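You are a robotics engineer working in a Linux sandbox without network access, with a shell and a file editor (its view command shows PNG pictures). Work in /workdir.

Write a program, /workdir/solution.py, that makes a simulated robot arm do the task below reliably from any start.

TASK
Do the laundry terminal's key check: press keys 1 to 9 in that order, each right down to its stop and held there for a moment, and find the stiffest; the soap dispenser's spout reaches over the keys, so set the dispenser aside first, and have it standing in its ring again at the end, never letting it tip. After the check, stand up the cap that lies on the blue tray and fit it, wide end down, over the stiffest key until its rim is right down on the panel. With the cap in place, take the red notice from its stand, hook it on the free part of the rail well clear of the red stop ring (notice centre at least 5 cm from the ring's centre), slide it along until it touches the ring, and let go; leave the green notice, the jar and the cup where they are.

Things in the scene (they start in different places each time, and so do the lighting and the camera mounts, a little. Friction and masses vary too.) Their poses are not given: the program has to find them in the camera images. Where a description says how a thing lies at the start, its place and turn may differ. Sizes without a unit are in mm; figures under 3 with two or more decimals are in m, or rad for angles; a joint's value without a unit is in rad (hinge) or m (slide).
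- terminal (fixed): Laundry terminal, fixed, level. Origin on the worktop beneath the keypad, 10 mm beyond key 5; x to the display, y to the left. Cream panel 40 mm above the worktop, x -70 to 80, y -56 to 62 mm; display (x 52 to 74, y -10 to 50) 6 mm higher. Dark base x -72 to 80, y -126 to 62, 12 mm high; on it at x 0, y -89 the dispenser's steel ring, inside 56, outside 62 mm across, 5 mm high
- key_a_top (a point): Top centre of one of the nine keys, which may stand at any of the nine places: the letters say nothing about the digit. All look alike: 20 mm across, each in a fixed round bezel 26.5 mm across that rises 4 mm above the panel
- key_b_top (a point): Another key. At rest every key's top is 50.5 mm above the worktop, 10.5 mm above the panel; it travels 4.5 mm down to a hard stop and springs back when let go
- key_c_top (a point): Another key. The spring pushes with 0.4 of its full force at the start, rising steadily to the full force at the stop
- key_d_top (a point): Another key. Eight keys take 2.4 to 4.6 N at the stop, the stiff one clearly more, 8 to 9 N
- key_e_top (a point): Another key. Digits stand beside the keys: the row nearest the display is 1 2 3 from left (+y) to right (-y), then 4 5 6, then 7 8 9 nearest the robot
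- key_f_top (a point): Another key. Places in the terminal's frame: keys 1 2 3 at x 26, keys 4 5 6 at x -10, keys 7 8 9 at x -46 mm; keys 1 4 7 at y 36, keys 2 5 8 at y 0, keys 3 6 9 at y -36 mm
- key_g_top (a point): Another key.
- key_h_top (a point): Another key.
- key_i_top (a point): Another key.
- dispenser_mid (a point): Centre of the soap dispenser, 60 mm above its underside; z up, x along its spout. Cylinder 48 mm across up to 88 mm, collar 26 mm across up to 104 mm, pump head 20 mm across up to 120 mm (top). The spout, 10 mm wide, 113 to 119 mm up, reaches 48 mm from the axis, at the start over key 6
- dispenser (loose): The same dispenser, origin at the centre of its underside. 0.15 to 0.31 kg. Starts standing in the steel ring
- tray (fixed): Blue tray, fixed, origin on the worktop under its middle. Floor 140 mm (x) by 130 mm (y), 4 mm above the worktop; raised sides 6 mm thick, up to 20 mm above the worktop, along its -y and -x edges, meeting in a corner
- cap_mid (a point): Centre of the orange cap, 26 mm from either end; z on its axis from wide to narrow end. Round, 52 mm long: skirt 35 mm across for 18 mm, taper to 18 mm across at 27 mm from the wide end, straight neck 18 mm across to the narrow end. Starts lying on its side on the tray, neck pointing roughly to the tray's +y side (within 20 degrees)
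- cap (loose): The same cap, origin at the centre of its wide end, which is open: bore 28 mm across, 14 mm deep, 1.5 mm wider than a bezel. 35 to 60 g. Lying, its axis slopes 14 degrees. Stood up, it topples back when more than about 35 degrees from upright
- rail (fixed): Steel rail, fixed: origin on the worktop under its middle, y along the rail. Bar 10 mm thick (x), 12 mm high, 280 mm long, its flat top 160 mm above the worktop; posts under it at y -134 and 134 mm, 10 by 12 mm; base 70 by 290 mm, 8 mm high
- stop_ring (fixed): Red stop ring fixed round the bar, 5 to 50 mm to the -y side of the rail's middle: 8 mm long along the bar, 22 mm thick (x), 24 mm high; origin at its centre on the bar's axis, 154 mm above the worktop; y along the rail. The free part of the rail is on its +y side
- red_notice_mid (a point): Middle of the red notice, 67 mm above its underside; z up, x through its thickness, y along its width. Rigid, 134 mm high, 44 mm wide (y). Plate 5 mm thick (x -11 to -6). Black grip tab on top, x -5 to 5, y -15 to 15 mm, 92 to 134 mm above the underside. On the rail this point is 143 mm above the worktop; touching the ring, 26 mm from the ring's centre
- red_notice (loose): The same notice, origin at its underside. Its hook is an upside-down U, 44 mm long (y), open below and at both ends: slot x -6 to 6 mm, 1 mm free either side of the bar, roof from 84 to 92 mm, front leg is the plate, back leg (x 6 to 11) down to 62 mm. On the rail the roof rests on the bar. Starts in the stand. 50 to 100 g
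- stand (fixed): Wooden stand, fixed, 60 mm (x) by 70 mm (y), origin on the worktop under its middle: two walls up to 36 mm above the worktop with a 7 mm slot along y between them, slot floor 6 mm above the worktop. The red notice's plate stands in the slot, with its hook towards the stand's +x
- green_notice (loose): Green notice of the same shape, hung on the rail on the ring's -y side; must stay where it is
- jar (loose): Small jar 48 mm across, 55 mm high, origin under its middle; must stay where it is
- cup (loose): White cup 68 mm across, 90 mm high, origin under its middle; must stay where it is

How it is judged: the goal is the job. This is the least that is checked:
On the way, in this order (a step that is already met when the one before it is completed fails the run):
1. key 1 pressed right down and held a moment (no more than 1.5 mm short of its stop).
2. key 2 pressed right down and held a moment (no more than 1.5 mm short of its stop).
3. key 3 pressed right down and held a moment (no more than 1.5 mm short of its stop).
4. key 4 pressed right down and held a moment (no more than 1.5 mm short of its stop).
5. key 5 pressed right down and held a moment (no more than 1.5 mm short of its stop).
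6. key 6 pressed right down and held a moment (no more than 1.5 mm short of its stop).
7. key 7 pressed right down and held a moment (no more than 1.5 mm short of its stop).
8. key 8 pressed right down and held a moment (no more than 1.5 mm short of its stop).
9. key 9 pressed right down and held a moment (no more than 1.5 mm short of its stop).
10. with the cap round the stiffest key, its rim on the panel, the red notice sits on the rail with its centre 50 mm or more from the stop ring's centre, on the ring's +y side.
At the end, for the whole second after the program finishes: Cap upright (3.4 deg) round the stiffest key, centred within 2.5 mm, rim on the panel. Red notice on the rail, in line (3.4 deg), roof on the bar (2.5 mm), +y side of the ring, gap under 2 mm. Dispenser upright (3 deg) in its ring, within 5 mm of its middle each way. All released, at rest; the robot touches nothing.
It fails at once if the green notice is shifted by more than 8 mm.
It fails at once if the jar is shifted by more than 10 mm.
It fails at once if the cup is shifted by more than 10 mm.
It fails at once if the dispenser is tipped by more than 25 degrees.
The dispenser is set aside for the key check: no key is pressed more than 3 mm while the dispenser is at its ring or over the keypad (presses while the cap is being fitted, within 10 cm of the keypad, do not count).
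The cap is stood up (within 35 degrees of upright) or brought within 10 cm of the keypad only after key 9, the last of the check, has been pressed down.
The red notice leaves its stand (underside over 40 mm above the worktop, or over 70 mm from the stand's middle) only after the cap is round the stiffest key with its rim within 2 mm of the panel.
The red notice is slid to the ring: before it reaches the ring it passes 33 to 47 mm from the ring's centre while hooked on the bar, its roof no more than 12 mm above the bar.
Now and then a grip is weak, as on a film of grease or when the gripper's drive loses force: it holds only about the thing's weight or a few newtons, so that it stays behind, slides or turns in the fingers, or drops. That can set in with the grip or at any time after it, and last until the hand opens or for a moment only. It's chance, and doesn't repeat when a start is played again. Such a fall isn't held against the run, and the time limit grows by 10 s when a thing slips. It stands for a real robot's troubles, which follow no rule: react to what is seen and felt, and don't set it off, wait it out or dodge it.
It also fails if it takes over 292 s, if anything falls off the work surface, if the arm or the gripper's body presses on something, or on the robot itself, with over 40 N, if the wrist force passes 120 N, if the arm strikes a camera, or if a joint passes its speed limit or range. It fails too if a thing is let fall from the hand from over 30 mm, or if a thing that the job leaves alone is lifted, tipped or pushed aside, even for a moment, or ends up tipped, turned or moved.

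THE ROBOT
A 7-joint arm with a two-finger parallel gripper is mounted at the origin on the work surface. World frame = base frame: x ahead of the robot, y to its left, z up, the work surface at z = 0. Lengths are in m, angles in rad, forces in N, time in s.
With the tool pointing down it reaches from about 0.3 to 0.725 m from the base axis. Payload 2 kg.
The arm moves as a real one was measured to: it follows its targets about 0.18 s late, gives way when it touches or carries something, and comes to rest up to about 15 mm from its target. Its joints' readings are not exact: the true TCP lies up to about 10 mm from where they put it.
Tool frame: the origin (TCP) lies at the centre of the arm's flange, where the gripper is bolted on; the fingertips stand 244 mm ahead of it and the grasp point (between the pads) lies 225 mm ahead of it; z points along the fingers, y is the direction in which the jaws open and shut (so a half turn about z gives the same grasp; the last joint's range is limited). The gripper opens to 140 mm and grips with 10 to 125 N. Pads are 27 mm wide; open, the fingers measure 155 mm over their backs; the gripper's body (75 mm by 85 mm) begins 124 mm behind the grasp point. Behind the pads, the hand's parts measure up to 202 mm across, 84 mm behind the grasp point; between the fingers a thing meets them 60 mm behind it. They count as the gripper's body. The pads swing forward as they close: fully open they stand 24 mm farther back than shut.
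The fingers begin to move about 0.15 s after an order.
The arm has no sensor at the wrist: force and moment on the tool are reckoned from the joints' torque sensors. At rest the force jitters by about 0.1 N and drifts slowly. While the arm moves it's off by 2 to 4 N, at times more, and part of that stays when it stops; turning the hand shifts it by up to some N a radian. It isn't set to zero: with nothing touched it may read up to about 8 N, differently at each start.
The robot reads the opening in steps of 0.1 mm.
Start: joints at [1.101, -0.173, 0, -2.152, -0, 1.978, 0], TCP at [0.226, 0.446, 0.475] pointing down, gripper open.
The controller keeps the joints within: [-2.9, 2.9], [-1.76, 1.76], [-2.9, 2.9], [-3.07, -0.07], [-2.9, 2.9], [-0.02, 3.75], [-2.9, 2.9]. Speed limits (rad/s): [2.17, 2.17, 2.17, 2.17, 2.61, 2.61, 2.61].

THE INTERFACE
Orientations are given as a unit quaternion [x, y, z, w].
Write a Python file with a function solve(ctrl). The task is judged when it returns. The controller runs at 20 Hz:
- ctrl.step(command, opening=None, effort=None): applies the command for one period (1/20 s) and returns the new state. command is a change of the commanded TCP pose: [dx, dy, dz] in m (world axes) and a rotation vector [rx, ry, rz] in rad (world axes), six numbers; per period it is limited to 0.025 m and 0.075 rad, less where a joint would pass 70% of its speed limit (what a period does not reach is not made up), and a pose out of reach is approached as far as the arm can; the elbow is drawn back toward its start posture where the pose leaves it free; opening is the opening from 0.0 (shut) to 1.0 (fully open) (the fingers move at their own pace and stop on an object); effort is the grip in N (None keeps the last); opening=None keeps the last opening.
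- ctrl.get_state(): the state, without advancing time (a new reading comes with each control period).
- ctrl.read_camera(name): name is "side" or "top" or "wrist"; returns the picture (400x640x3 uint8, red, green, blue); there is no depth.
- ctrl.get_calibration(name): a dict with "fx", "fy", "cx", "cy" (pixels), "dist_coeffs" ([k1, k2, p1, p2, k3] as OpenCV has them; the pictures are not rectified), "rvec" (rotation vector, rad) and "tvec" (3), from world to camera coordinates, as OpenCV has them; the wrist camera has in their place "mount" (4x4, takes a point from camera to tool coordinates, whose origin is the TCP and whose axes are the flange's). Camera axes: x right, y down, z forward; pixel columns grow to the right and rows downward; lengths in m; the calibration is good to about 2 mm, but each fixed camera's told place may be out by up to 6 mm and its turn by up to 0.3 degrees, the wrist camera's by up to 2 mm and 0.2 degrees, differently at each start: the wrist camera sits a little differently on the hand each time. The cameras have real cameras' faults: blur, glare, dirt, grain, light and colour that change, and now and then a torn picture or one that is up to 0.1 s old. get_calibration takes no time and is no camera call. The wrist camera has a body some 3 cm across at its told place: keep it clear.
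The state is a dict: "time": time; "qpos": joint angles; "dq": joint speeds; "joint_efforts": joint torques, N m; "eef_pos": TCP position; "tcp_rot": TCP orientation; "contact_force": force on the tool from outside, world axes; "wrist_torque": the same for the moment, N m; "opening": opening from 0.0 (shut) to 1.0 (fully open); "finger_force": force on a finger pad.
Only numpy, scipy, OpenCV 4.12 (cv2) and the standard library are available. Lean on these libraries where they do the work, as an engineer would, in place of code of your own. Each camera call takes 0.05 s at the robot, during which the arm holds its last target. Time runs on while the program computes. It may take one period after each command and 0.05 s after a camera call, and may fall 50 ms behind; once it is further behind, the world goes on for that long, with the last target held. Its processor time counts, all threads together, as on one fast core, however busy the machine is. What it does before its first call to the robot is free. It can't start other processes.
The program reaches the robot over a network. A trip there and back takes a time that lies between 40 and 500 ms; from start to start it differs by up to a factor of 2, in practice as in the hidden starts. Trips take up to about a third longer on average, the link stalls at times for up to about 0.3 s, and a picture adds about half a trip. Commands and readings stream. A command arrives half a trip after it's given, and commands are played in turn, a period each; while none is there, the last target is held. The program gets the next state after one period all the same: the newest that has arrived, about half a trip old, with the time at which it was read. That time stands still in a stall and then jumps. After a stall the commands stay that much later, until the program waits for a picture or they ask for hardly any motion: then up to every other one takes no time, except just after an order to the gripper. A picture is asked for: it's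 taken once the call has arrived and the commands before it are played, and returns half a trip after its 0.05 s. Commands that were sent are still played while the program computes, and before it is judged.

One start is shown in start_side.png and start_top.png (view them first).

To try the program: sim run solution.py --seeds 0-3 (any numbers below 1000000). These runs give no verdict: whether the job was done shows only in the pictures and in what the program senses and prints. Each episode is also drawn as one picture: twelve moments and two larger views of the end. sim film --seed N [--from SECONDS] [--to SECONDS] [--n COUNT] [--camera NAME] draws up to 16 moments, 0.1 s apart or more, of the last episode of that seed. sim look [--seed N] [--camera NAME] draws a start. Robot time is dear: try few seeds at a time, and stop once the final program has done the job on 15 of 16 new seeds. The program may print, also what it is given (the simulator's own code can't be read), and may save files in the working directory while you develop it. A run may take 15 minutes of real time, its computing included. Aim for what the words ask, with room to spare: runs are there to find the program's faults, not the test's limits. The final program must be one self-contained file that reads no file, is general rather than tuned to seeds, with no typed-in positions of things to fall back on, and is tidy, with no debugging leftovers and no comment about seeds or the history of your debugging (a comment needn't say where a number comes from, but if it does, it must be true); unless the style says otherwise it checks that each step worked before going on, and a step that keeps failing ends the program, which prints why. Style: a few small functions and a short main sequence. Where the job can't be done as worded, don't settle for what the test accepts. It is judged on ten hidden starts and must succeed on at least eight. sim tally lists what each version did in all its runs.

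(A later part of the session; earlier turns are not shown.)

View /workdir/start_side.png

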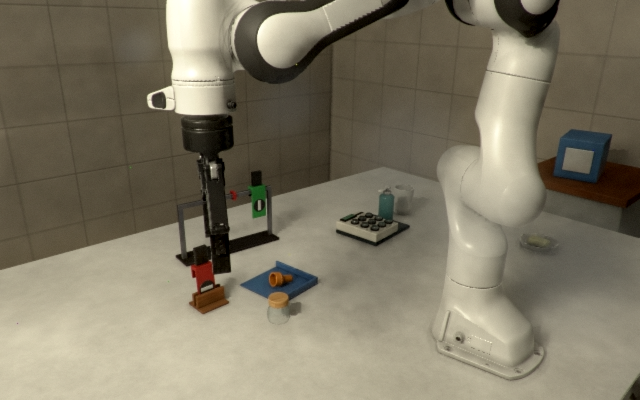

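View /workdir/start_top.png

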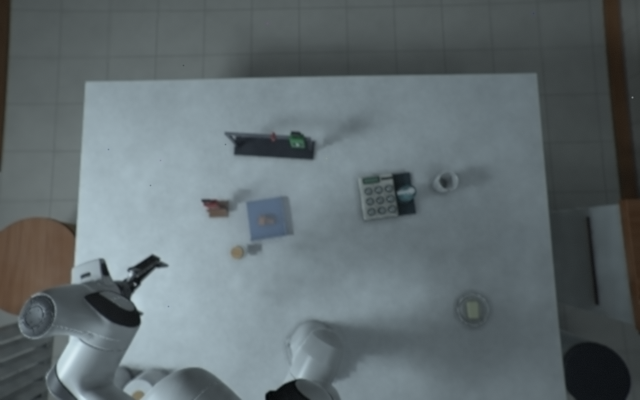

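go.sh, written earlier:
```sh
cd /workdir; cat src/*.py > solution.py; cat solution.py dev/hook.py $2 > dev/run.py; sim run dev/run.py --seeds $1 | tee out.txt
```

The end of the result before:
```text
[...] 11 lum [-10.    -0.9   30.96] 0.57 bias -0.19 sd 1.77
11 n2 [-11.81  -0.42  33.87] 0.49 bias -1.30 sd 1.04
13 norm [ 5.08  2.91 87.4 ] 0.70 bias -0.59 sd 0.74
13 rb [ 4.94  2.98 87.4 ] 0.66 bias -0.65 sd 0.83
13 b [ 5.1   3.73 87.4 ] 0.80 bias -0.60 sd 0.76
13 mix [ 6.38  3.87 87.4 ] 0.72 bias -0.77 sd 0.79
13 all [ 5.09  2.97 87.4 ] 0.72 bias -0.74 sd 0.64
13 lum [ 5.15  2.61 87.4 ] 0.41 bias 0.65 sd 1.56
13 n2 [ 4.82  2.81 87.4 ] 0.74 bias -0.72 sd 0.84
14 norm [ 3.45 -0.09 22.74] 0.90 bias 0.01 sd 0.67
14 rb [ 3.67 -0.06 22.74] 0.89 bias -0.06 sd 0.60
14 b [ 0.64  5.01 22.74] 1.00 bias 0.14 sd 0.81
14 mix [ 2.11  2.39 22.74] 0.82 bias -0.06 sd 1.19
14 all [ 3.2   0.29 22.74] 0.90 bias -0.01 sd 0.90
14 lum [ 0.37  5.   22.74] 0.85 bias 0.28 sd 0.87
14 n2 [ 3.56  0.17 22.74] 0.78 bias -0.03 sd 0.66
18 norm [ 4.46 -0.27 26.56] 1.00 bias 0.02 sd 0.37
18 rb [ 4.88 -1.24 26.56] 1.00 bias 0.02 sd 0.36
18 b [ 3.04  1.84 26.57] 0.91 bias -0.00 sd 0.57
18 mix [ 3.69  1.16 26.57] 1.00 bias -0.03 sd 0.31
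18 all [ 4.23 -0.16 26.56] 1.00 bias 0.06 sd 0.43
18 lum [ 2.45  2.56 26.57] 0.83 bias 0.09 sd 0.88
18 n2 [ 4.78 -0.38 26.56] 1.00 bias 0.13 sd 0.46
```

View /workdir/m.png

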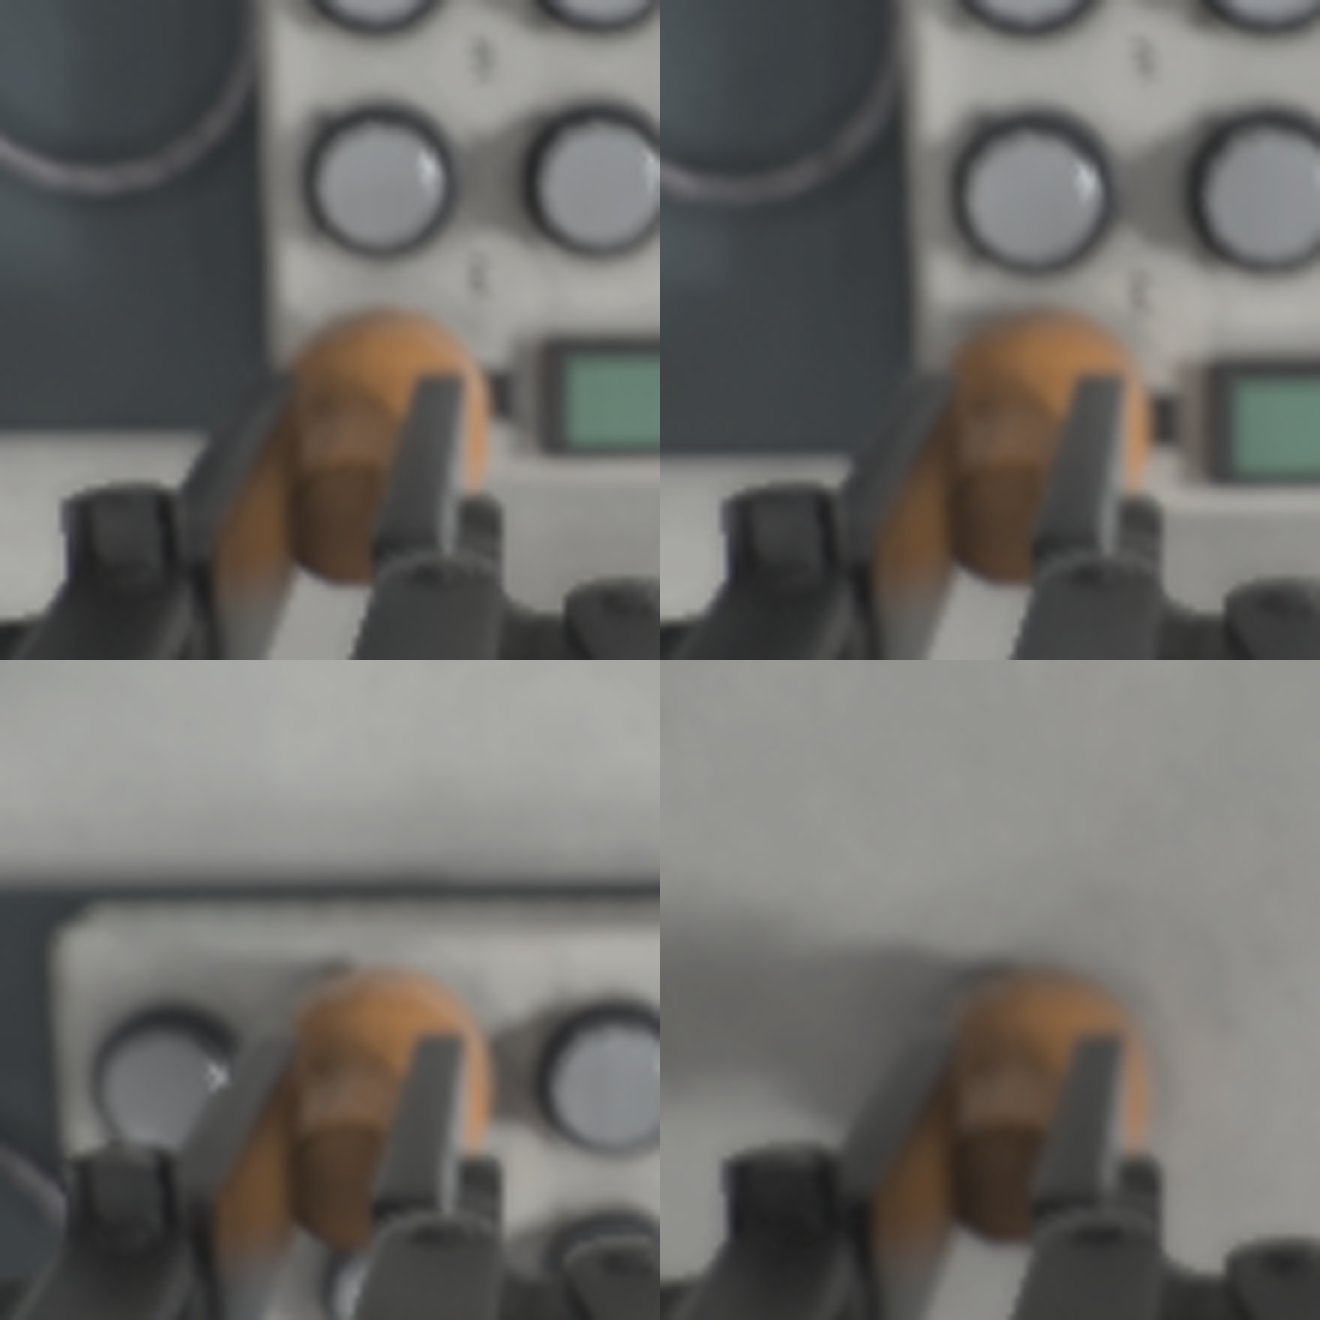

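```bash
cd /workdir; PYTHONPATH=dev python3 - <<'E'
from ed import sub
s=open('src/c_models.py').read()
a=s.index('def hand_model');b=s.index('KEYS = ')
s=s[:a]+'''def hand_model(width):
    """The pads and their links, which hide a part of the wrist camera's picture."""
    tip, gap = fingertip_reach(width) / MM, width / 2 / MM
    pad = [(gap + y, tip + z) for y in (0, 9) for z in (-66, 1)]
    link = [(gap + 8, tip - 46), (gap + 30, tip - 46), (gap + 2, tip - 66), (68 + gap / 2, -100), (8, -140)]
    return [(np.array([(x, side * y, z) for x in (-15, 15) for y, z in outline]) * MM, DARK)
            for side in (-1, 1) for outline in (pad, link)]


'''+s[b:]
s=s.replace("BAR_TOP =","CAP_FROM_ABOVE = CAP[1:]    # seen nearly edge-on, the skirt shows no colour\nBAR_TOP =")
open('src/c_models.py','w').write(s)
sub('dev/v4.py',"(7,11,13,14,18)","(13,14,18)","v.fit(CAP,D[n][5][0],(0,1,5),t)","v.fit(CAP[1:],D[n][5][0],(0,1),t)","posed(CAP,p)","posed(CAP[1:],p)","for n in (13","O=[]\nfor n in (13","o.std()))","o.std()))\n        if k in('norm','rb','all'):O.append(overlay(v,CAP[1:],p,t))")
s=open('dev/v4.py').read();open('dev/v4.py','w').write(s[:s.index('grid(')]+'grid(O,3)')
E
python3 dev/v4.py
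```

View /workdir/m.png

```text
13 norm [ 4.41  2.53 87.4 ] 1.00 bias -0.13 sd 0.38
13 rb [ 4.57  2.51 87.4 ] 1.00 bias -0.29 sd 0.39
13 b [ 3.48  2.87 87.4 ] 0.82 bias 0.12 sd 0.95
13 mix [ 4.31  2.57 87.4 ] 1.00 bias -0.23 sd 0.46
13 all [ 4.44  2.5  87.4 ] 1.00 bias -0.18 sd 0.42
13 lum [ 1.35  4.3  87.4 ] 0.28 bias 1.15 sd 2.10
13 n2 [ 4.47  2.48 87.4 ] 1.00 bias -0.28 sd 0.38
14 norm [-0.78 -0.52 22.73] 0.83 bias 0.08 sd 0.90
14 rb [-0.58 -0.61 22.73] 0.94 bias -0.04 sd 0.85
14 b [-3.    1.75 22.73] 0.63 bias 0.46 sd 1.22
14 mix [-1.2  -0.38 22.73] 0.76 bias 0.20 sd 1.21
14 all [-0.9  -0.64 22.73] 0.88 bias 0.35 sd 1.16
14 lum [-3.51  3.05 22.73] 0.63 bias 0.49 sd 1.29
14 n2 [-0.53 -0.79 22.73] 0.83 bias -0.00 sd 0.98
18 norm [ 0.45 -0.93 26.54] 0.88 bias 0.14 sd 0.98
18 rb [ 1.05 -0.54 26.54] 1.00 bias 0.27 sd 0.94
18 b [-0.78 -0.58 26.53] 0.57 bias 0.39 sd 1.31
18 mix [-0.15 -0.23 26.54] 0.70 bias 0.44 sd 0.94
18 all [ 0.18 -0.9  26.53] 0.81 bias -0.02 sd 1.27
18 lum [-1.33 -1.   26.53] 0.52 bias 1.39 sd 1.42
18 n2 [ 0.83 -0.28 26.54] 0.94 bias 0.38 sd 0.48
```

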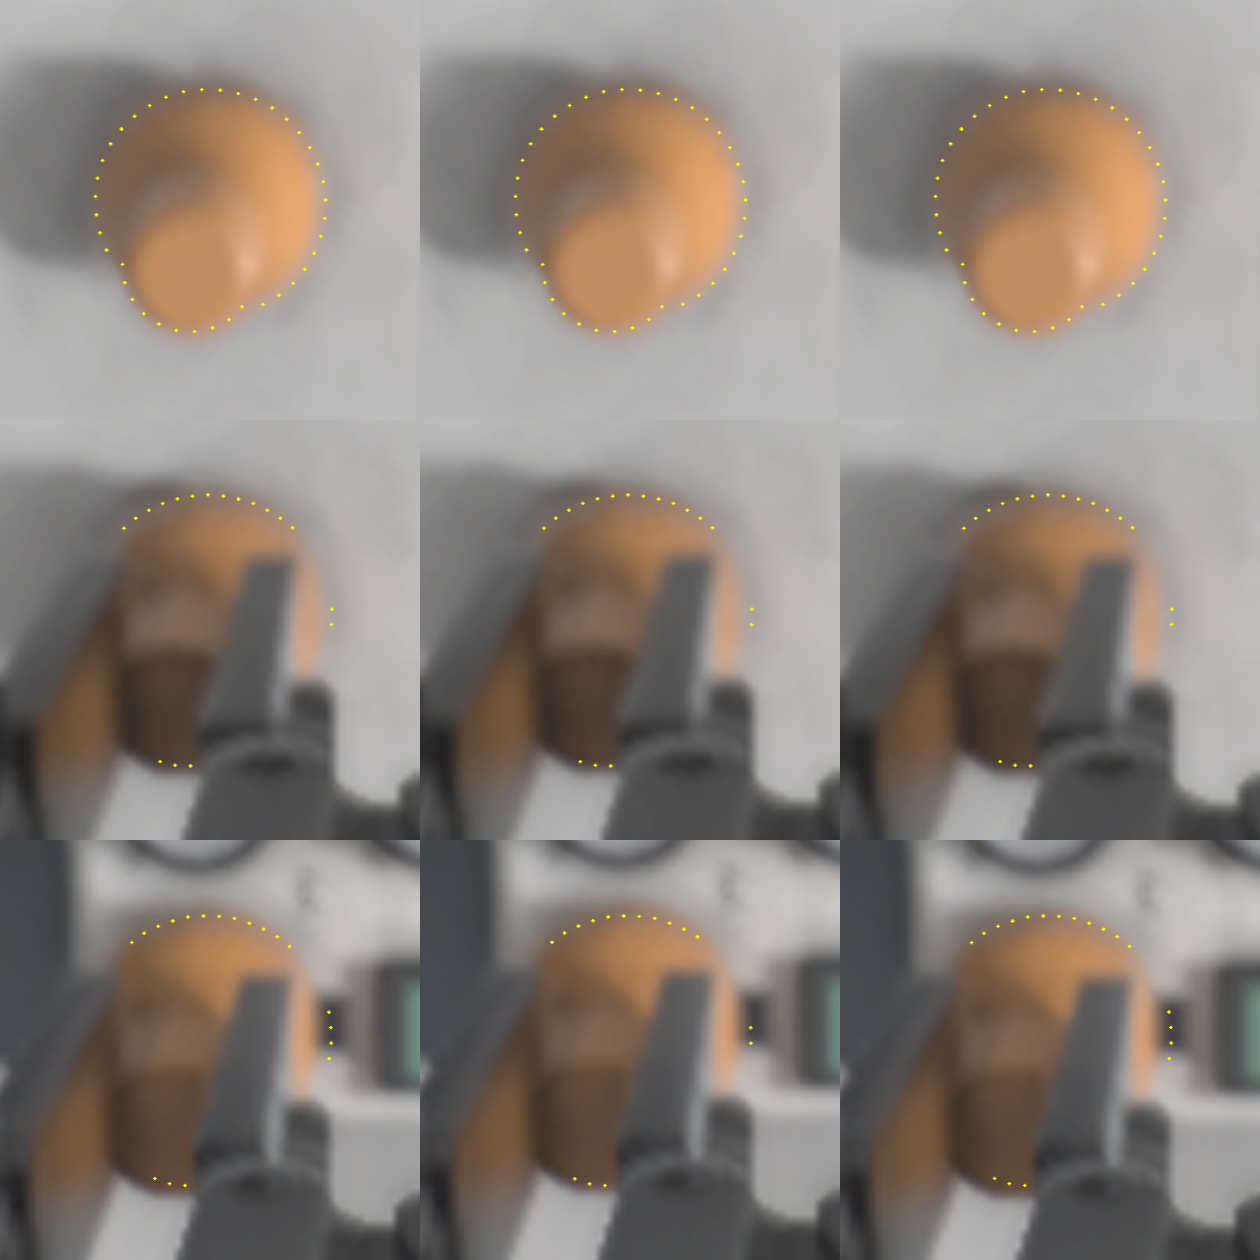

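```bash
cd /workdir; PYTHONPATH=dev python3 - <<'E'
from ed import sub
sub('src/d_vision.py',"250 * np.maximum(red - blue, 0) / (red + 50)","500 * np.maximum(red - blue, 0) / (red + blue + 200)")
s=open('src/i_cap.py').read()
a=s.index('def sight_key');b=s.index('def cap_key')
s=s[:a]+'''def sight_terminal(arm, site, grip, free=(0, 1)):
    """Measure the terminal afresh, looking past the held cap; returns the picture."""
    view = look(arm)
    terminal, share = view.fit(TERMINAL, site.terminal, free, cover=posed(CAP, grip.pose))
    if share > .5:
        site.terminal = terminal
    return view


def holding_over(site, grip, spot, rim_height):
    """The hand's pose that has the cap's rim at this height over a spot of the panel."""
    cap = on_terminal(site, spot, PANEL_TOP + 26 * MM + rim_height)
    return pointing_down(cap, yaw_of(site.terminal)) @ shift(-place(grip.in_hand))


def gauge_cap(arm, site, grip):
    """Rest the cap on the bare panel, to learn just where its rim is in the hand."""
    travel(arm, holding_over(site, grip, BARE_PANEL, 25 * MM), .22)
    arm.wait(.5)
    grip.check()
    arm.move(holding_over(site, grip, BARE_PANEL, 10 * MM))
    set_down(arm, "cap", 20 * MM)
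    arm.wait(.3, (X, Y, Z))
    view = sight_terminal(arm, site, grip, (0, 1, 2, 5))
    on_panel = standing_cap(site.ground(place(grip.pose)))
    grip.in_hand = np.linalg.inv(arm.pose) @ view.fit(CAP_FROM_ABOVE, on_panel, (0, 1), orangeness)[0]


def seat_cap(arm, seated):
    """Lower the cap; if it lands on the bezel, slide it in a widening spiral until it drops over."""
    arm.touch(-Z, 10 * MM, speed=.01)
    centre = at_height(seated, arm.goal[2, 3])
    print("landed", (place(arm.pose) - place(seated)) / MM)
    for time in np.arange(0, 8, DT):
        if arm.pose[2, 3] < seated[2, 3] + 1.5 * MM:
            break
        outward, onward, _ = turn(4.5 * time * Z)[:3, :3].T
        arm.push = -3 * Z + (.6 + .12 * time) * onward
        arm.tick(shift((.4 + .35 * time) * MM * outward) @ centre, soft=(Z,))
    arm.push = -5 * Z
    arm.give_way()
    arm.wait(.7, (X, Y, Z))
    arm.push = np.zeros(3)
    arm.give_way()
    print("seat", time, (place(arm.pose) - place(seated)) / MM)
    return arm.pose[2, 3] < seated[2, 3] + 1.2 * MM


def fit_cap(arm, site, key):
    grip = pick_cap(arm, site, CAP_FROM_ABOVE, 18 * MM)
    gauge_cap(arm, site, grip)
    for _ in range(2):
        arm.move(shift(18 * MM * Z) @ arm.goal, holding_over(site, grip, KEYS[key], 18 * MM), speed=.15)
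        for rim_height, tolerance in ((8 * MM, 1.5 * MM), (7 * MM, .8 * MM)):
            arm.settle(tolerance)
            sight_terminal(arm, site, grip)
            arm.move(holding_over(site, grip, KEYS[key], rim_height))
        arm.settle(.4 * MM)
        if seat_cap(arm, holding_over(site, grip, KEYS[key], 0)):
            site.cap = grip.pose
            arm.fingers(45 * MM)
            rise(arm, 50 * MM)
            cap = locate(arm, "cap", CAP_FROM_ABOVE, [site.cap], .005, (0, 1), orangeness)
            print("cap at", (place(cap) - on_terminal(site, KEYS[key], .066)) / MM)
            return
    raise StepFailed("the cap does not go over the key's bezel")


'''+s[b:]
open('src/i_cap.py','w').write(s)
sub('src/i_cap.py',"def pick_cap(arm, site, width)","def pick_cap(arm, site, model, width)",'"cap", CAP, site.cap, orangeness, width','"cap", model, site.cap, orangeness, width',"site, 35 * MM).in","site, CAP, 35 * MM).in")
sub('src/d_vision.py',"def part_map(self, parts):","def part_map(self, parts, cover=()):","parts + self.fingers,","[*parts, *cover, *self.fingers],","def model_edges(self, parts, tint):","def model_edges(self, parts, tint, cover=()):",
"        inside, outside = cv2.remap(self.part_map(parts), beside,","        labels = self.part_map(parts, cover)\n        inside, outside = cv2.remap(labels, beside,","reaches=(6, 4, 3, 2, 2))","cover=())","in reaches:","in (6, 4, 3, 2, 2):","posed(model, pose), tint)","posed(model, pose), tint, cover)")
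sub('src/b_arm.py',"[.3, 1., .3,","[.6, 1., .55,")
E
cat > dev/captest.py <<'E'
TRIES=1
np.set_printoptions(precision=2,suppress=True)
_seat=seat_cap
def seat_cap(arm,seated):
    _seat(arm,seated)
    for off in ([.0015,0,0],[0,-.002,0],[-.0015,.0015,0]):
        s=shift(off)@seated
        rise(arm,.008);arm.wait(.5,(X,Y));arm.move(shift(.007*Z)@s);arm.settle(.0004);r=_seat(arm,s)
    return r
def _solve(ctrl):
    arm=Arm(ctrl);site=Site(look(arm,'top'))
    attempt(survey_terminal,arm,site);ring=place(site.dispenser)
    attempt(move_dispenser, arm, site, parking_place(site), 25 * MM)
    attempt(cap_key,arm,site,5)
    attempt(move_dispenser, arm, site, ring, 4.5 * MM)
E
bash dev/go.sh 4 dev/captest.py;  python3 dev/show.py $(grep -o 'LOG ....' out.txt | cut -c5-) 26 300
```

```text
seed 4: ran (162.94 s, 3.61 s of it while the program computed)
  peaks (forces smoothed over 0.04 s; joint_speed as a share of its limit): {'wrist_N': 10.52, 'joint_speed': 0.59}
  printed:
    held dispenser 0.98 [ 0.2 -0.4]
    held cap 0.99 [-0.2  0.4]
    held cap 0.99 [0. 0.]
    held cap 0.98 [ 0.2 -0.4]
    landed [ 1.14 -0.28  3.28]
    seat 7.95 [-1.54 -0.65  3.15]
    landed [ 0.37 -0.22  3.24]
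    seat 7.95 [-1.38 -0.47  3.12]
    landed [ 0.73 -0.64  6.49]
    seat 7.95 [-1.34  1.03  3.05]
    landed [ 0.56 -0.15  3.21]
    seat 6.45 [-0.12  1.72 -0.4 ]
    cap at [-1.8  -0.33 -0.4 ]
    held dispenser 0.99 [-0.2  0.2]
    LOG 0238 survey_terminal 0-9 move_dispenser 9-28 find_cap 28-34 pick_cap 34-39 lay_cap_out 34-48 stand_cap_up 48-69 find_cap 69-73 pick_cap 73-79 seat_cap 93-103 seat_cap 105-115 seat_cap 118-128 seat_cap 131-140 fit_cap 73-143 move_dispenser 143-161
seed 4 drawn, picture: /workdir/pics/film_9_4.png
1 run
5 t 27.9 ['DISPENSER'] [ 300.6 -351.7    2.8] yaw 79.1 0.64 | hand [ 300.8 -348.8  153. ] yaw 79.4 | rel [ -2.4   0.3 150.1]
6 t 33.5 ['CAP'] [519.3 121.4  21.8] yaw 10.5 0.85 | hand [524.  131.6  92.5] yaw 19.9 | rel [-7.9  7.5 70.7]
7 t 37.3 ['CAP'] [516.1 120.1  21.8] yaw 10.5 0.75 | hand [533.7 123.8  33.3] yaw 10.0 | rel [-18.    0.6  11.4]
9 t 53.1 ['CAP'] [ 178.9 -306.9   17.8] yaw 21.3 0.61 | hand [ 157.4 -320.6   66.5] yaw -162.7 | rel [28.8  5.4 46.5]
10 t 58.6 ['CAP'] [ 182.8 -305.5   13.4] yaw 19.0 0.70 | hand [ 156.1 -316.8   22.3] yaw -159.6 | rel [-7.7  1.5 29.3]
11 t 61.2 ['CAP'] [ 179.9 -303.9   13.4] yaw 19.0 0.63 | hand [ 158.8 -312.6   22.1] yaw -162.5 | rel [-4.7  1.8 24. ]
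12 t 73.2 ['CAP'] [ 174.8 -318.9   28.8] yaw 5.9 0.71 | hand [ 173.4 -309.7  115.9] yaw -11.0 | rel [ 3.4  8.6 87. ]
13 t 77.9 ['CAP_FROM_ABOVE'] [ 175.3 -318.3   28.8] yaw 5.9 0.88 | hand [ 175.3 -319.2   51.3] yaw -10.9 | rel [-0.1 -0.9 22.5]
16 t 86.4 ['TERMINAL'] [ 454.8 -283.4    1.6] yaw -10.5 0.95 | hand [ 511.2 -331.4   92.7] yaw -11.0 | rel [-64.7 -36.8  90.8]
16 t 86.4 ['CAP_FROM_ABOVE'] [ 512.4 -330.3   67.6] yaw 0.0 0.75 | hand [ 511.2 -331.4   92.7] yaw -11.0 | rel [ 0.9 -1.4 25.1]
17 t 89.0 ['TERMINAL'] [ 454.5 -283.4    1.6] yaw -10.5 0.96 | hand [ 436.8 -317.3  110.4] yaw -10.7 | rel [ 11.4 -36.9 108.6]
18 t 91.4 ['TERMINAL'] [ 455.  -283.4    1.6] yaw -10.5 0.94 | hand [ 436.5 -318.1  100.7] yaw -10.7 | rel [ 11.9 -38.   98.9]
19 t 142.9 ['CAP_FROM_ABOVE'] [ 436.9 -317.3   67.2] yaw 0.4 0.90 | hand [ 435.1 -314.4  141.7] yaw -10.6 | rel [ 2.4  2.6 74.5]
20 t 146.9 ['DISPENSER'] [ 300.9 -351.7    1.6] yaw 79.1 0.70 | hand [ 299.3 -352.   151. ] yaw 80.0 | rel [  0.8   2.5 149.4]
21 t 151.1 ['DISPENSER'] [ 301.9 -348.7    1.6] yaw 79.1 0.66 | hand [ 300.7 -351.7   72.6] yaw 79.8 | rel [ 3.2  0.9 71. ]
23 t 161.4 ['DISPENSER'] [ 439.4 -375.3   13.6] yaw 78.9 0.81 | hand [ 438.  -376.6  165. ] yaw 79.7 | rel [  1.9   1.2 151.4]
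[-1.9209 -0.7134 -0.4395 -2.8405 -0.2901  1.7894 -2.6857] [ 0.1725  0.3422  0.5432 -1.865   0.894   2.6611  0.3775]
```

```bash
cd /workdir; cat > dev/sp.py <<'E'
from lib import *
o=[]
for f in sys.argv[1:]:
  L=pickle.load(open('data/%s.pkl'%f,'rb'));M=[m for m in L['marks'] if m[0]=='seat_cap']
  ref=[k for k in L['ticks'] if k[0]['time']<=M[-1][2]][-1][2][:3,3]
  for m in M:
    K=[k for k in L['ticks'] if m[1]-2<=k[0]['time']<=m[2]];t=np.array([k[0]['time'] for k in K]);G=(np.array([k[1][:3,3] for k in K])-ref)*1e3;P=(np.array([k[2][:3,3] for k in K])-ref)*1e3;F=np.array([k[0]['contact_force'] for k in K])
    o+=[plot([(P[:,0],P[:,1]),(G[:,0],G[:,1])],w=560,h=330),plot([(t,np.clip(A[:,j],-6,8)) for A in(P,G) for j in range(3)],w=560,h=330),plot([(t,F[:,j]) for j in range(3)],w=560,h=330)]
grid(o,3)
E
python3 dev/sp.py 0238
```

View /workdir/m.png

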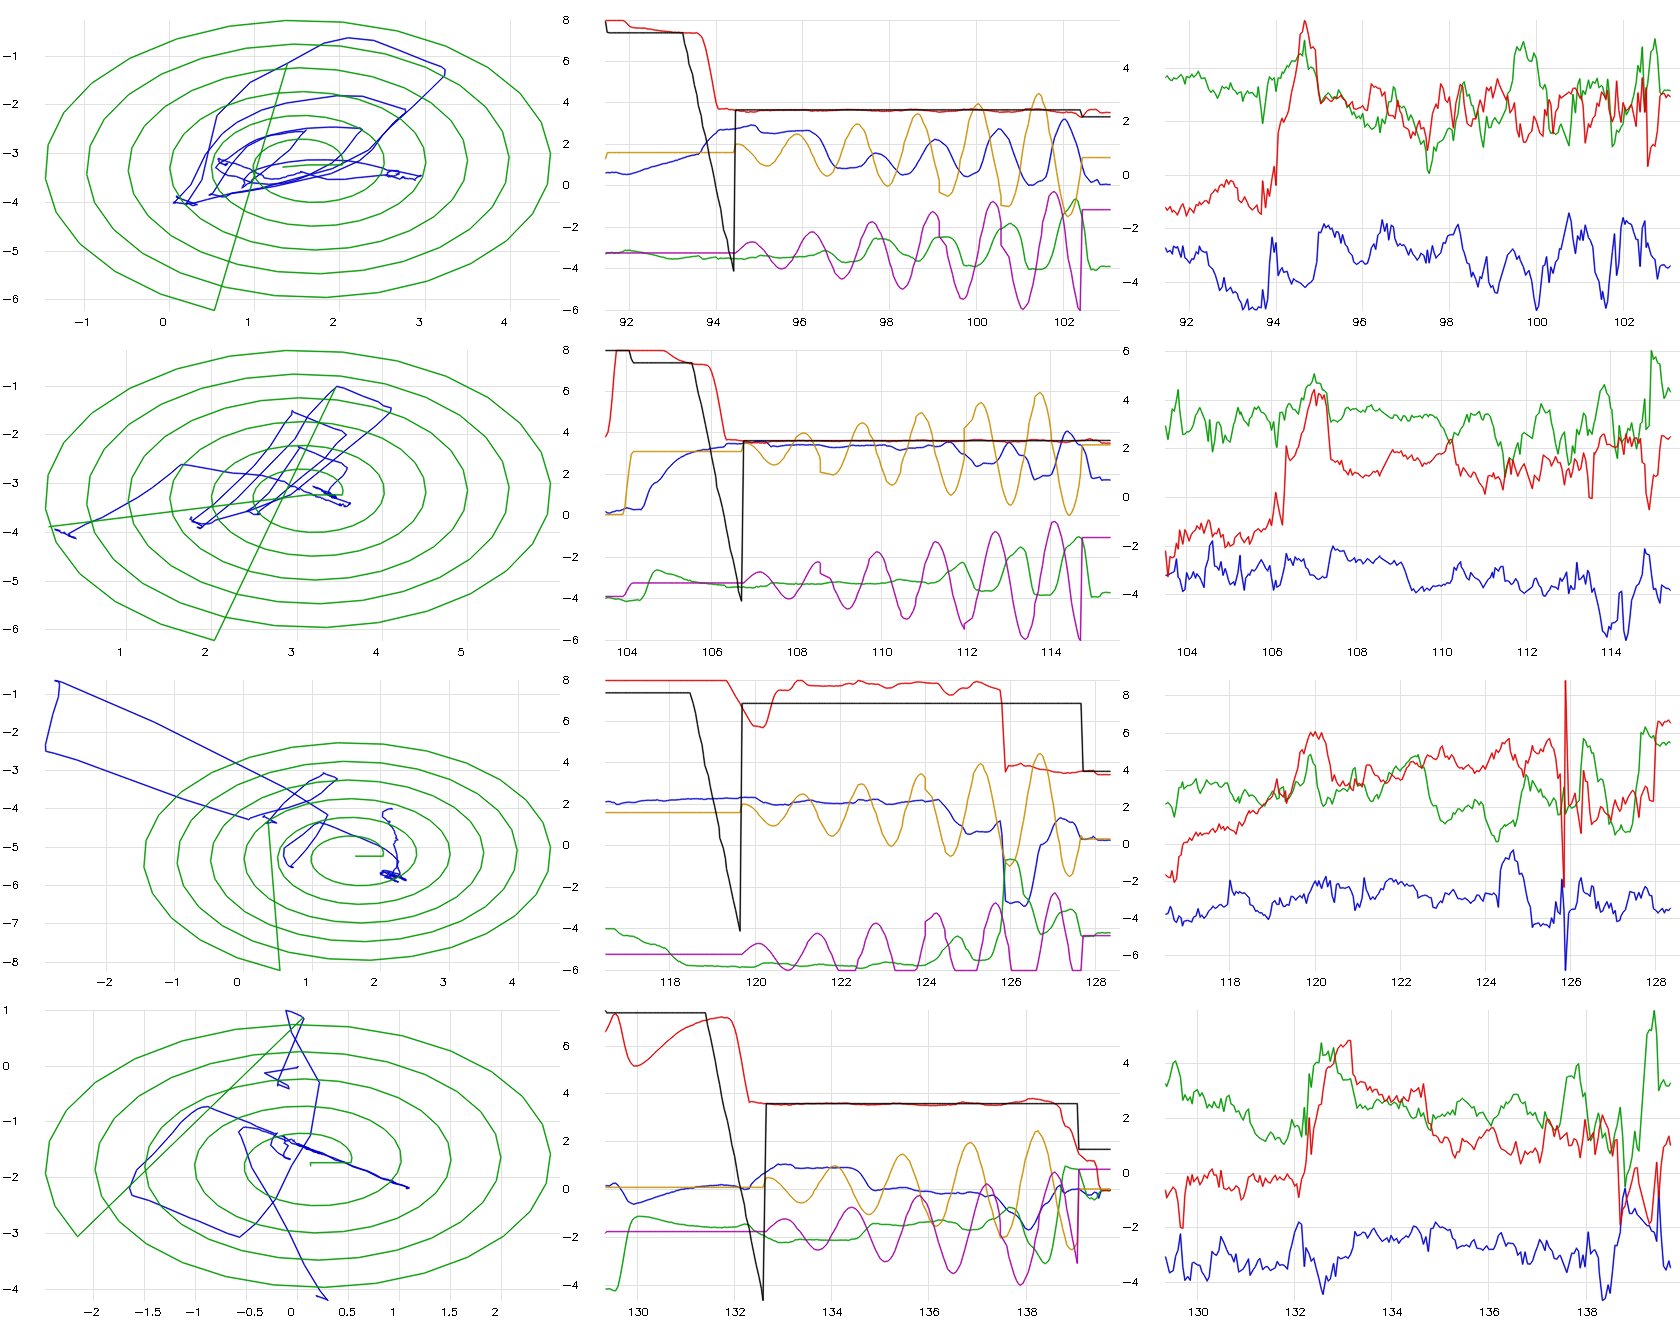

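```bash
cd /workdir; python3 dev/show.py 0238 70 145 >/dev/null; cd dev; python3 -c "
from lib import *
L=pickle.load(open('../data/0238.pkl','rb'))
o=[cv2.resize(L['views'][n][0][170:270,230:330,::-1],None,fx=5,fy=5,interpolation=2) for n in (13,16,18)]
o+=[cv2.resize(cv2.cvtColor(np.clip(orangeness(View(*L['views'][n]).picture[170:270,230:330])*2,0,255).astype(np.uint8),8),None,fx=5,fy=5,interpolation=2) for n in (13,16,18)]
grid(o,3,'../m2.png')"
```

View /workdir/m.png

View /workdir/m2.png

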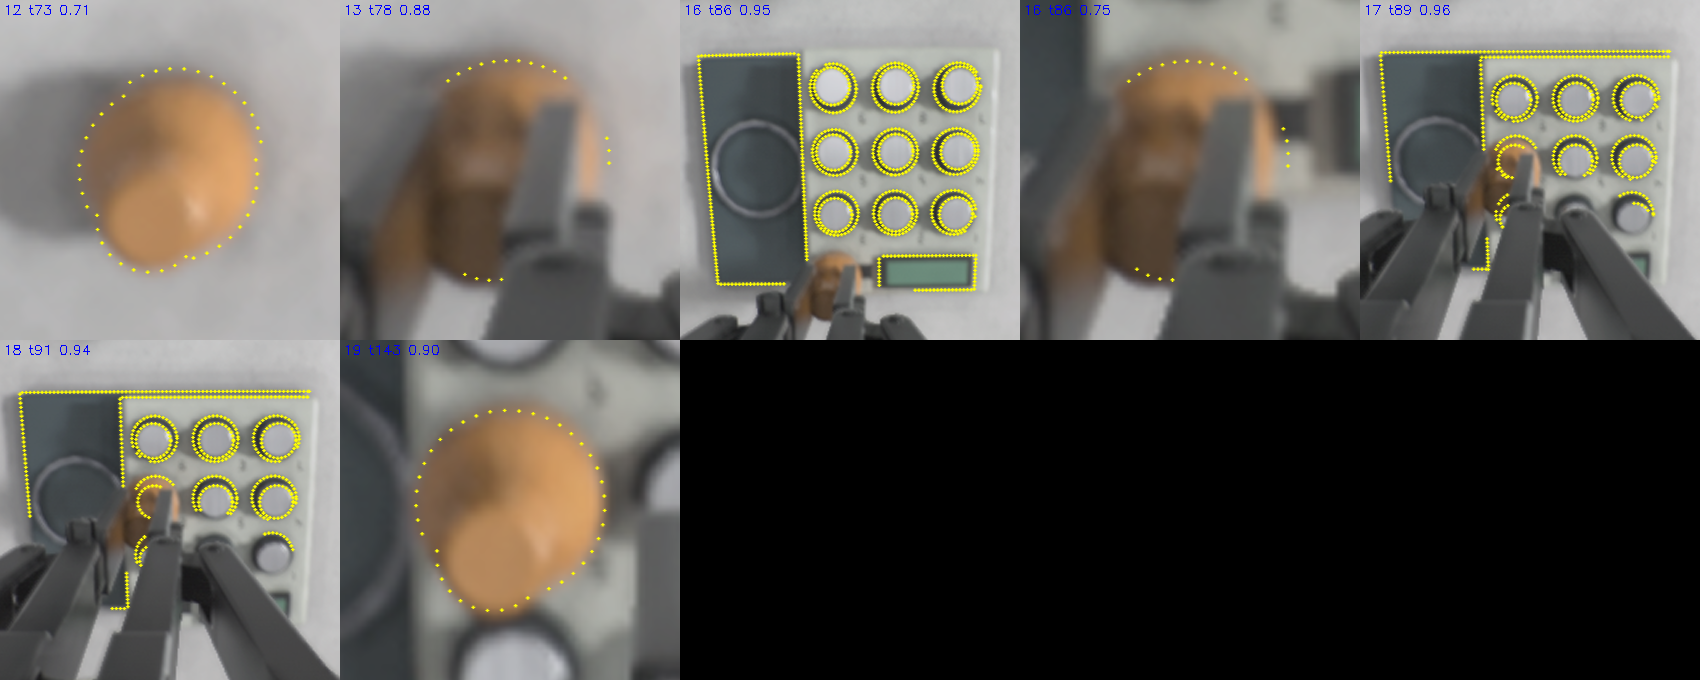

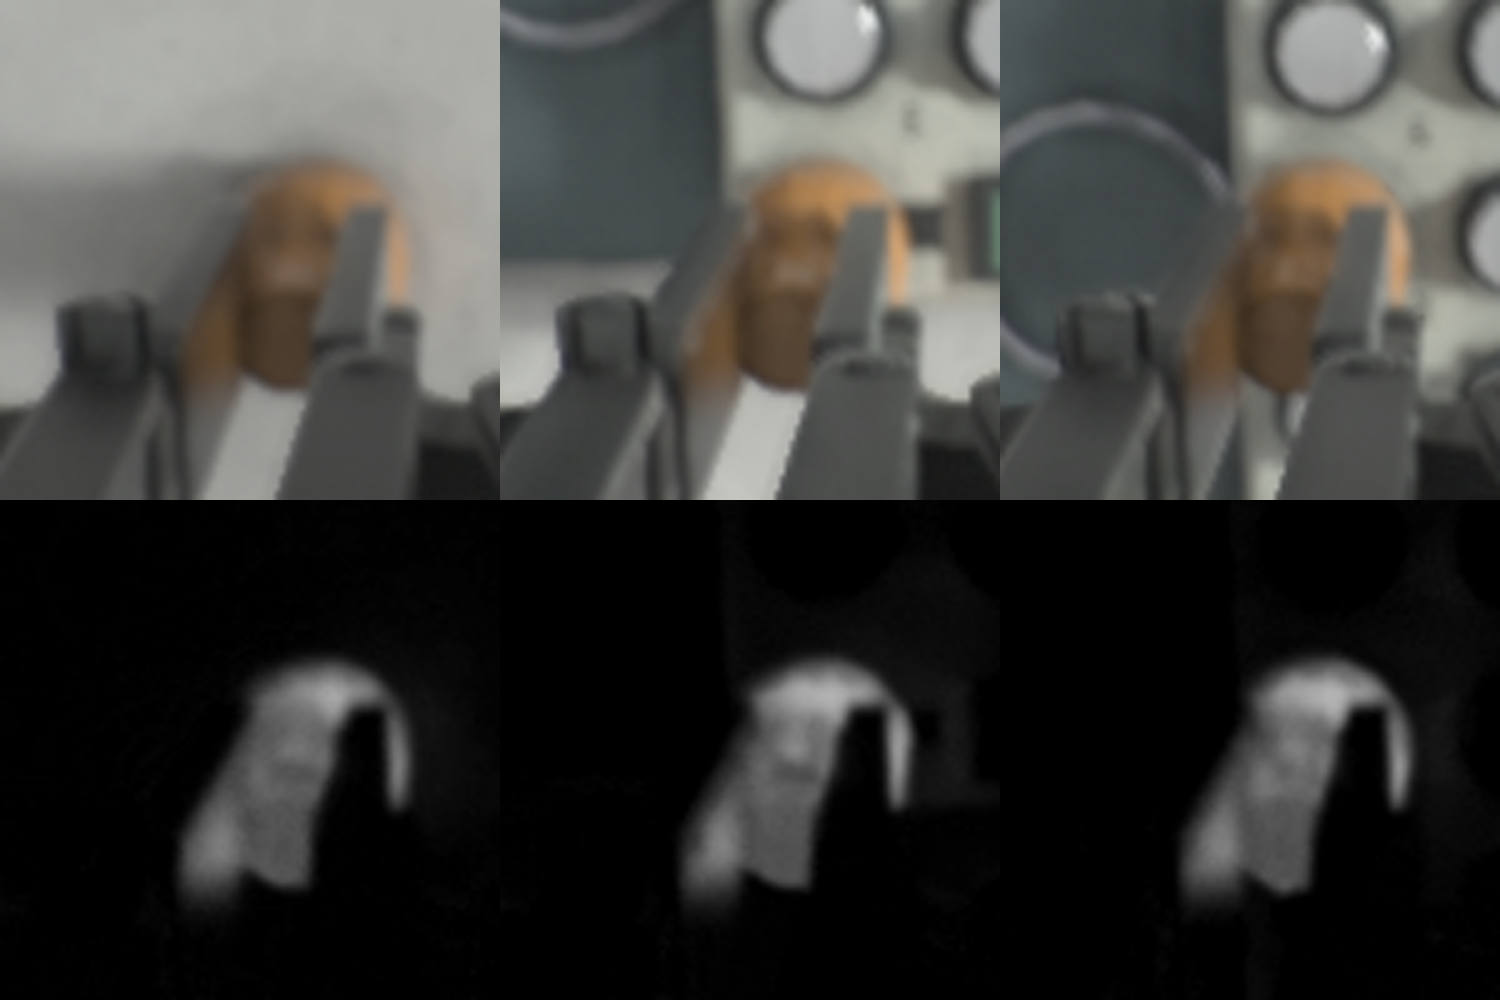

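```bash
cd /workdir; PYTHONPATH=dev python3 - <<'E'
from ed import sub
sub('src/d_vision.py',"def part_map(self, parts, cover=()):","def part_map(self, parts):","[*parts, *cover, *self.fingers],","parts + self.cover,","self.fingers","self.cover","def model_edges(self, parts, tint, cover=()):","def model_edges(self, parts, tint, facing=None):",
"self.part_map(parts, cover)","self.part_map(parts)","cover=())","facing=None)","tint, cover)","tint, facing)",
"        return points[keep]","        if facing is not None:\n            keep &= np.max(normals @ np.transpose(facing), axis=1) > .88\n        return points[keep]",
"        Returns the pose and","        `facing` picks only the outlines that face these directions in the picture.\n        Returns the pose and")
sub('src/i_cap.py',"    terminal, share = view.fit(TERMINAL, site.terminal, free, cover=posed(CAP, grip.pose))","    view.cover += posed(CAP, grip.pose)\n    terminal, share = view.fit(TERMINAL, site.terminal, free)",
"    grip.in_hand = np.linalg.inv(arm.pose) @ view.fit(CAP_FROM_ABOVE, on_panel, (0, 1), orangeness)[0]\n","""    view.cover = []
    beside_and_between_pads = [(.99, -.15), (-.2, .98)]
    cap, share = view.fit(CAP_FROM_ABOVE, on_panel, (0, 1), orangeness, beside_and_between_pads)
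    grip.in_hand = np.linalg.inv(arm.pose) @ (cap if share > .5 else on_panel)
""")
s=open('src/i_cap.py').read()
a=s.index('def seat_cap');b=s.index('def cap_key')
s=s[:a]+'''def seat_cap(arm, seated):
    """Lower the cap; if it lands on the bezel, stir it in a widening spiral until it drops over."""
    arm.move(shift(7 * MM * Z) @ seated)
    arm.settle(.4 * MM)
    arm.touch(-Z, 10 * MM, speed=.012)
    centre = at_height(seated, arm.goal[2, 3])
    print("landed", (place(arm.pose) - place(seated)) / MM)
    for time in np.arange(0, 4.5, DT):
        if arm.pose[2, 3] < seated[2, 3] + 1.8 * MM:
            break
        outward, onward, _ = turn(5.5 * time * Z)[:3, :3].T
        arm.push = -2 * Z + (1 + .2 * time) * onward
        arm.tick(shift((1.6 + .35 * time) * MM * outward) @ centre, soft=(Z,))
    arm.push = -5 * Z
    arm.give_way()
    arm.wait(.7, (X, Y, Z))
    arm.push = np.zeros(3)
    arm.give_way()
    print("seat", time, (place(arm.pose) - place(seated)) / MM)
    return arm.pose[2, 3] < seated[2, 3] + 1.2 * MM


def centre_by_feel(arm, seated):
    """Nudge the bore against the key from four sides; the key is midway between the stops."""
    for axis in (seated[:3, 1], seated[:3, 0]):
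        arm.move(shift(6.5 * MM * Z) @ seated)
        arm.settle()
        stops = []
        for side in (axis, -axis):
            arm.push = 2 * side
            arm.move(shift(6.5 * MM * Z + 5 * MM * side) @ seated, speed=.03, soft=(X, Y))
            arm.wait(.7, (X, Y))
            stops.append(axis @ (place(arm.pose) - place(seated)))
        arm.push = np.zeros(3)
        print("feel", np.array(stops) / MM)
        seated = shift(np.mean(stops) * axis) @ seated
    return seated


def fit_cap(arm, site, key):
    grip = pick_cap(arm, site, CAP_FROM_ABOVE, 18 * MM)
    gauge_cap(arm, site, grip)
    arm.move(shift(18 * MM * Z) @ arm.goal, holding_over(site, grip, KEYS[key], 16 * MM), speed=.15)
    arm.settle(1.5 * MM)
    sight_terminal(arm, site, grip)
    seated = holding_over(site, grip, KEYS[key], 0)
    if not (seat_cap(arm, seated) or seat_cap(arm, centre_by_feel(arm, seated))):
        raise StepFailed("the cap does not go over the key's bezel")
    site.cap = grip.pose
    arm.fingers(45 * MM)
    rise(arm, 50 * MM)
    cap = locate(arm, "cap", CAP_FROM_ABOVE, [site.cap], .005, (0, 1), orangeness)
    print("cap at", (place(cap) - on_terminal(site, KEYS[key], .066)) / MM)


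'''+s[b:]
open('src/i_cap.py','w').write(s)
sub('dev/captest.py',"([.0015,0,0],[0,-.002,0],[-.0015,.0015,0])","([.0015,0,0],[-.001,.0015,0])","    return r","    for off in ([.002,.001,0],[-.001,-.002,0]):\n        rise(arm,.008);arm.wait(.5,(X,Y));s=centre_by_feel(arm,shift(off)@seated);print('felt',(place(s)-place(seated))*1e3);r=_seat(arm,s)\n    return r","    attempt(move_dispenser, arm, site, ring, 4.5 * MM)\n","","    attempt(move_dispenser, arm, site, parking_place(site), 25 * MM)\n","","site,5)","site,0)")
E
cat > dev/v5.py <<'E'
from lib import *
o=[]
for f,n in (('b3',18),('0238',16)):
    L=pickle.load(open('data/%s.pkl'%f,'rb'));x=[x for x in L['fits'] if x[0]==n][-1];v=View(*L['views'][n]);v.cover=[]
    for d in (0,.003,-.003):
        p,sh=v.fit(CAP[1:],shift([d,d,0])@x[4],(0,1),orangeness,[(.99, -.15), (-.2, .98)]);print(f,(place(np.linalg.inv(L['views'][n][2])@p)*1e3).round(2),sh)
E
python3 dev/v5.py; bash dev/go.sh 5 dev/captest.py; python3 dev/sp.py $(grep -o 'LOG ....' out.txt | cut -c5-)
```

```text
b3 [ 0.96  0.64 26.55] 1.0
b3 [ 0.96  0.64 26.55] 1.0
b3 [ 0.96  0.64 26.55] 1.0
0238 [ 1.11  0.71 25.13] 0.8461538461538461
0238 [ 1.11  0.71 25.13] 0.8461538461538461
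0238 [ 1.12  0.72 25.13] 0.8461538461538461
seed 5: ran (118.42 s, 2.74 s of it while the program computed)
  peaks (forces smoothed over 0.04 s; joint_speed as a share of its limit): {'wrist_N': 8.51, 'joint_speed': 0.58}
  printed:
    held cap 1.0 [ 0.4 -0.2]
    held cap 1.0 [-0.2  0. ]
    held cap 0.97 [-0.2  0.2]
    landed [ 1.24 -0.98  3.28]
    seat 1.9500000000000002 [-1.29  1.31 -0.58]
    landed [0.06 0.2  3.27]
    seat 4.3500000000000005 [-2.06  0.86 -0.54]
    landed [-0.01  0.05 -0.39]
    seat 0.0 [-0.04  0.11 -0.55]
    feel [ 3.97 -4.92]
    feel [ 2.14 -6.78]
    felt [-0.26  1.71  0.  ]
    landed [ 0.27  0.26 -0.54]
    seat 0.0 [ 0.25  0.25 -0.6 ]
    feel [ 1.35 -7.85]
    feel [ 4.25 -4.58]
    felt [-0.83  1.25  0.  ]
    landed [ 0.56 -0.18 -0.41]
    seat 0.0 [ 0.56 -0.18 -0.54]
    cap at [-0.48 -0.13 -0.54]
    LOG 8863 survey_terminal 0-9 find_cap 9-13 pick_cap 13-18 lay_cap_out 13-25 stand_cap_up 25-45 find_cap 45-51 pick_cap 51-56 seat_cap 67-73 seat_cap 76-85 seat_cap 87-90 seat_cap 99-103 seat_cap 111-114 fit_cap 51-117
seed 5 drawn, picture: /workdir/pics/film_10_5.png
1 run
```

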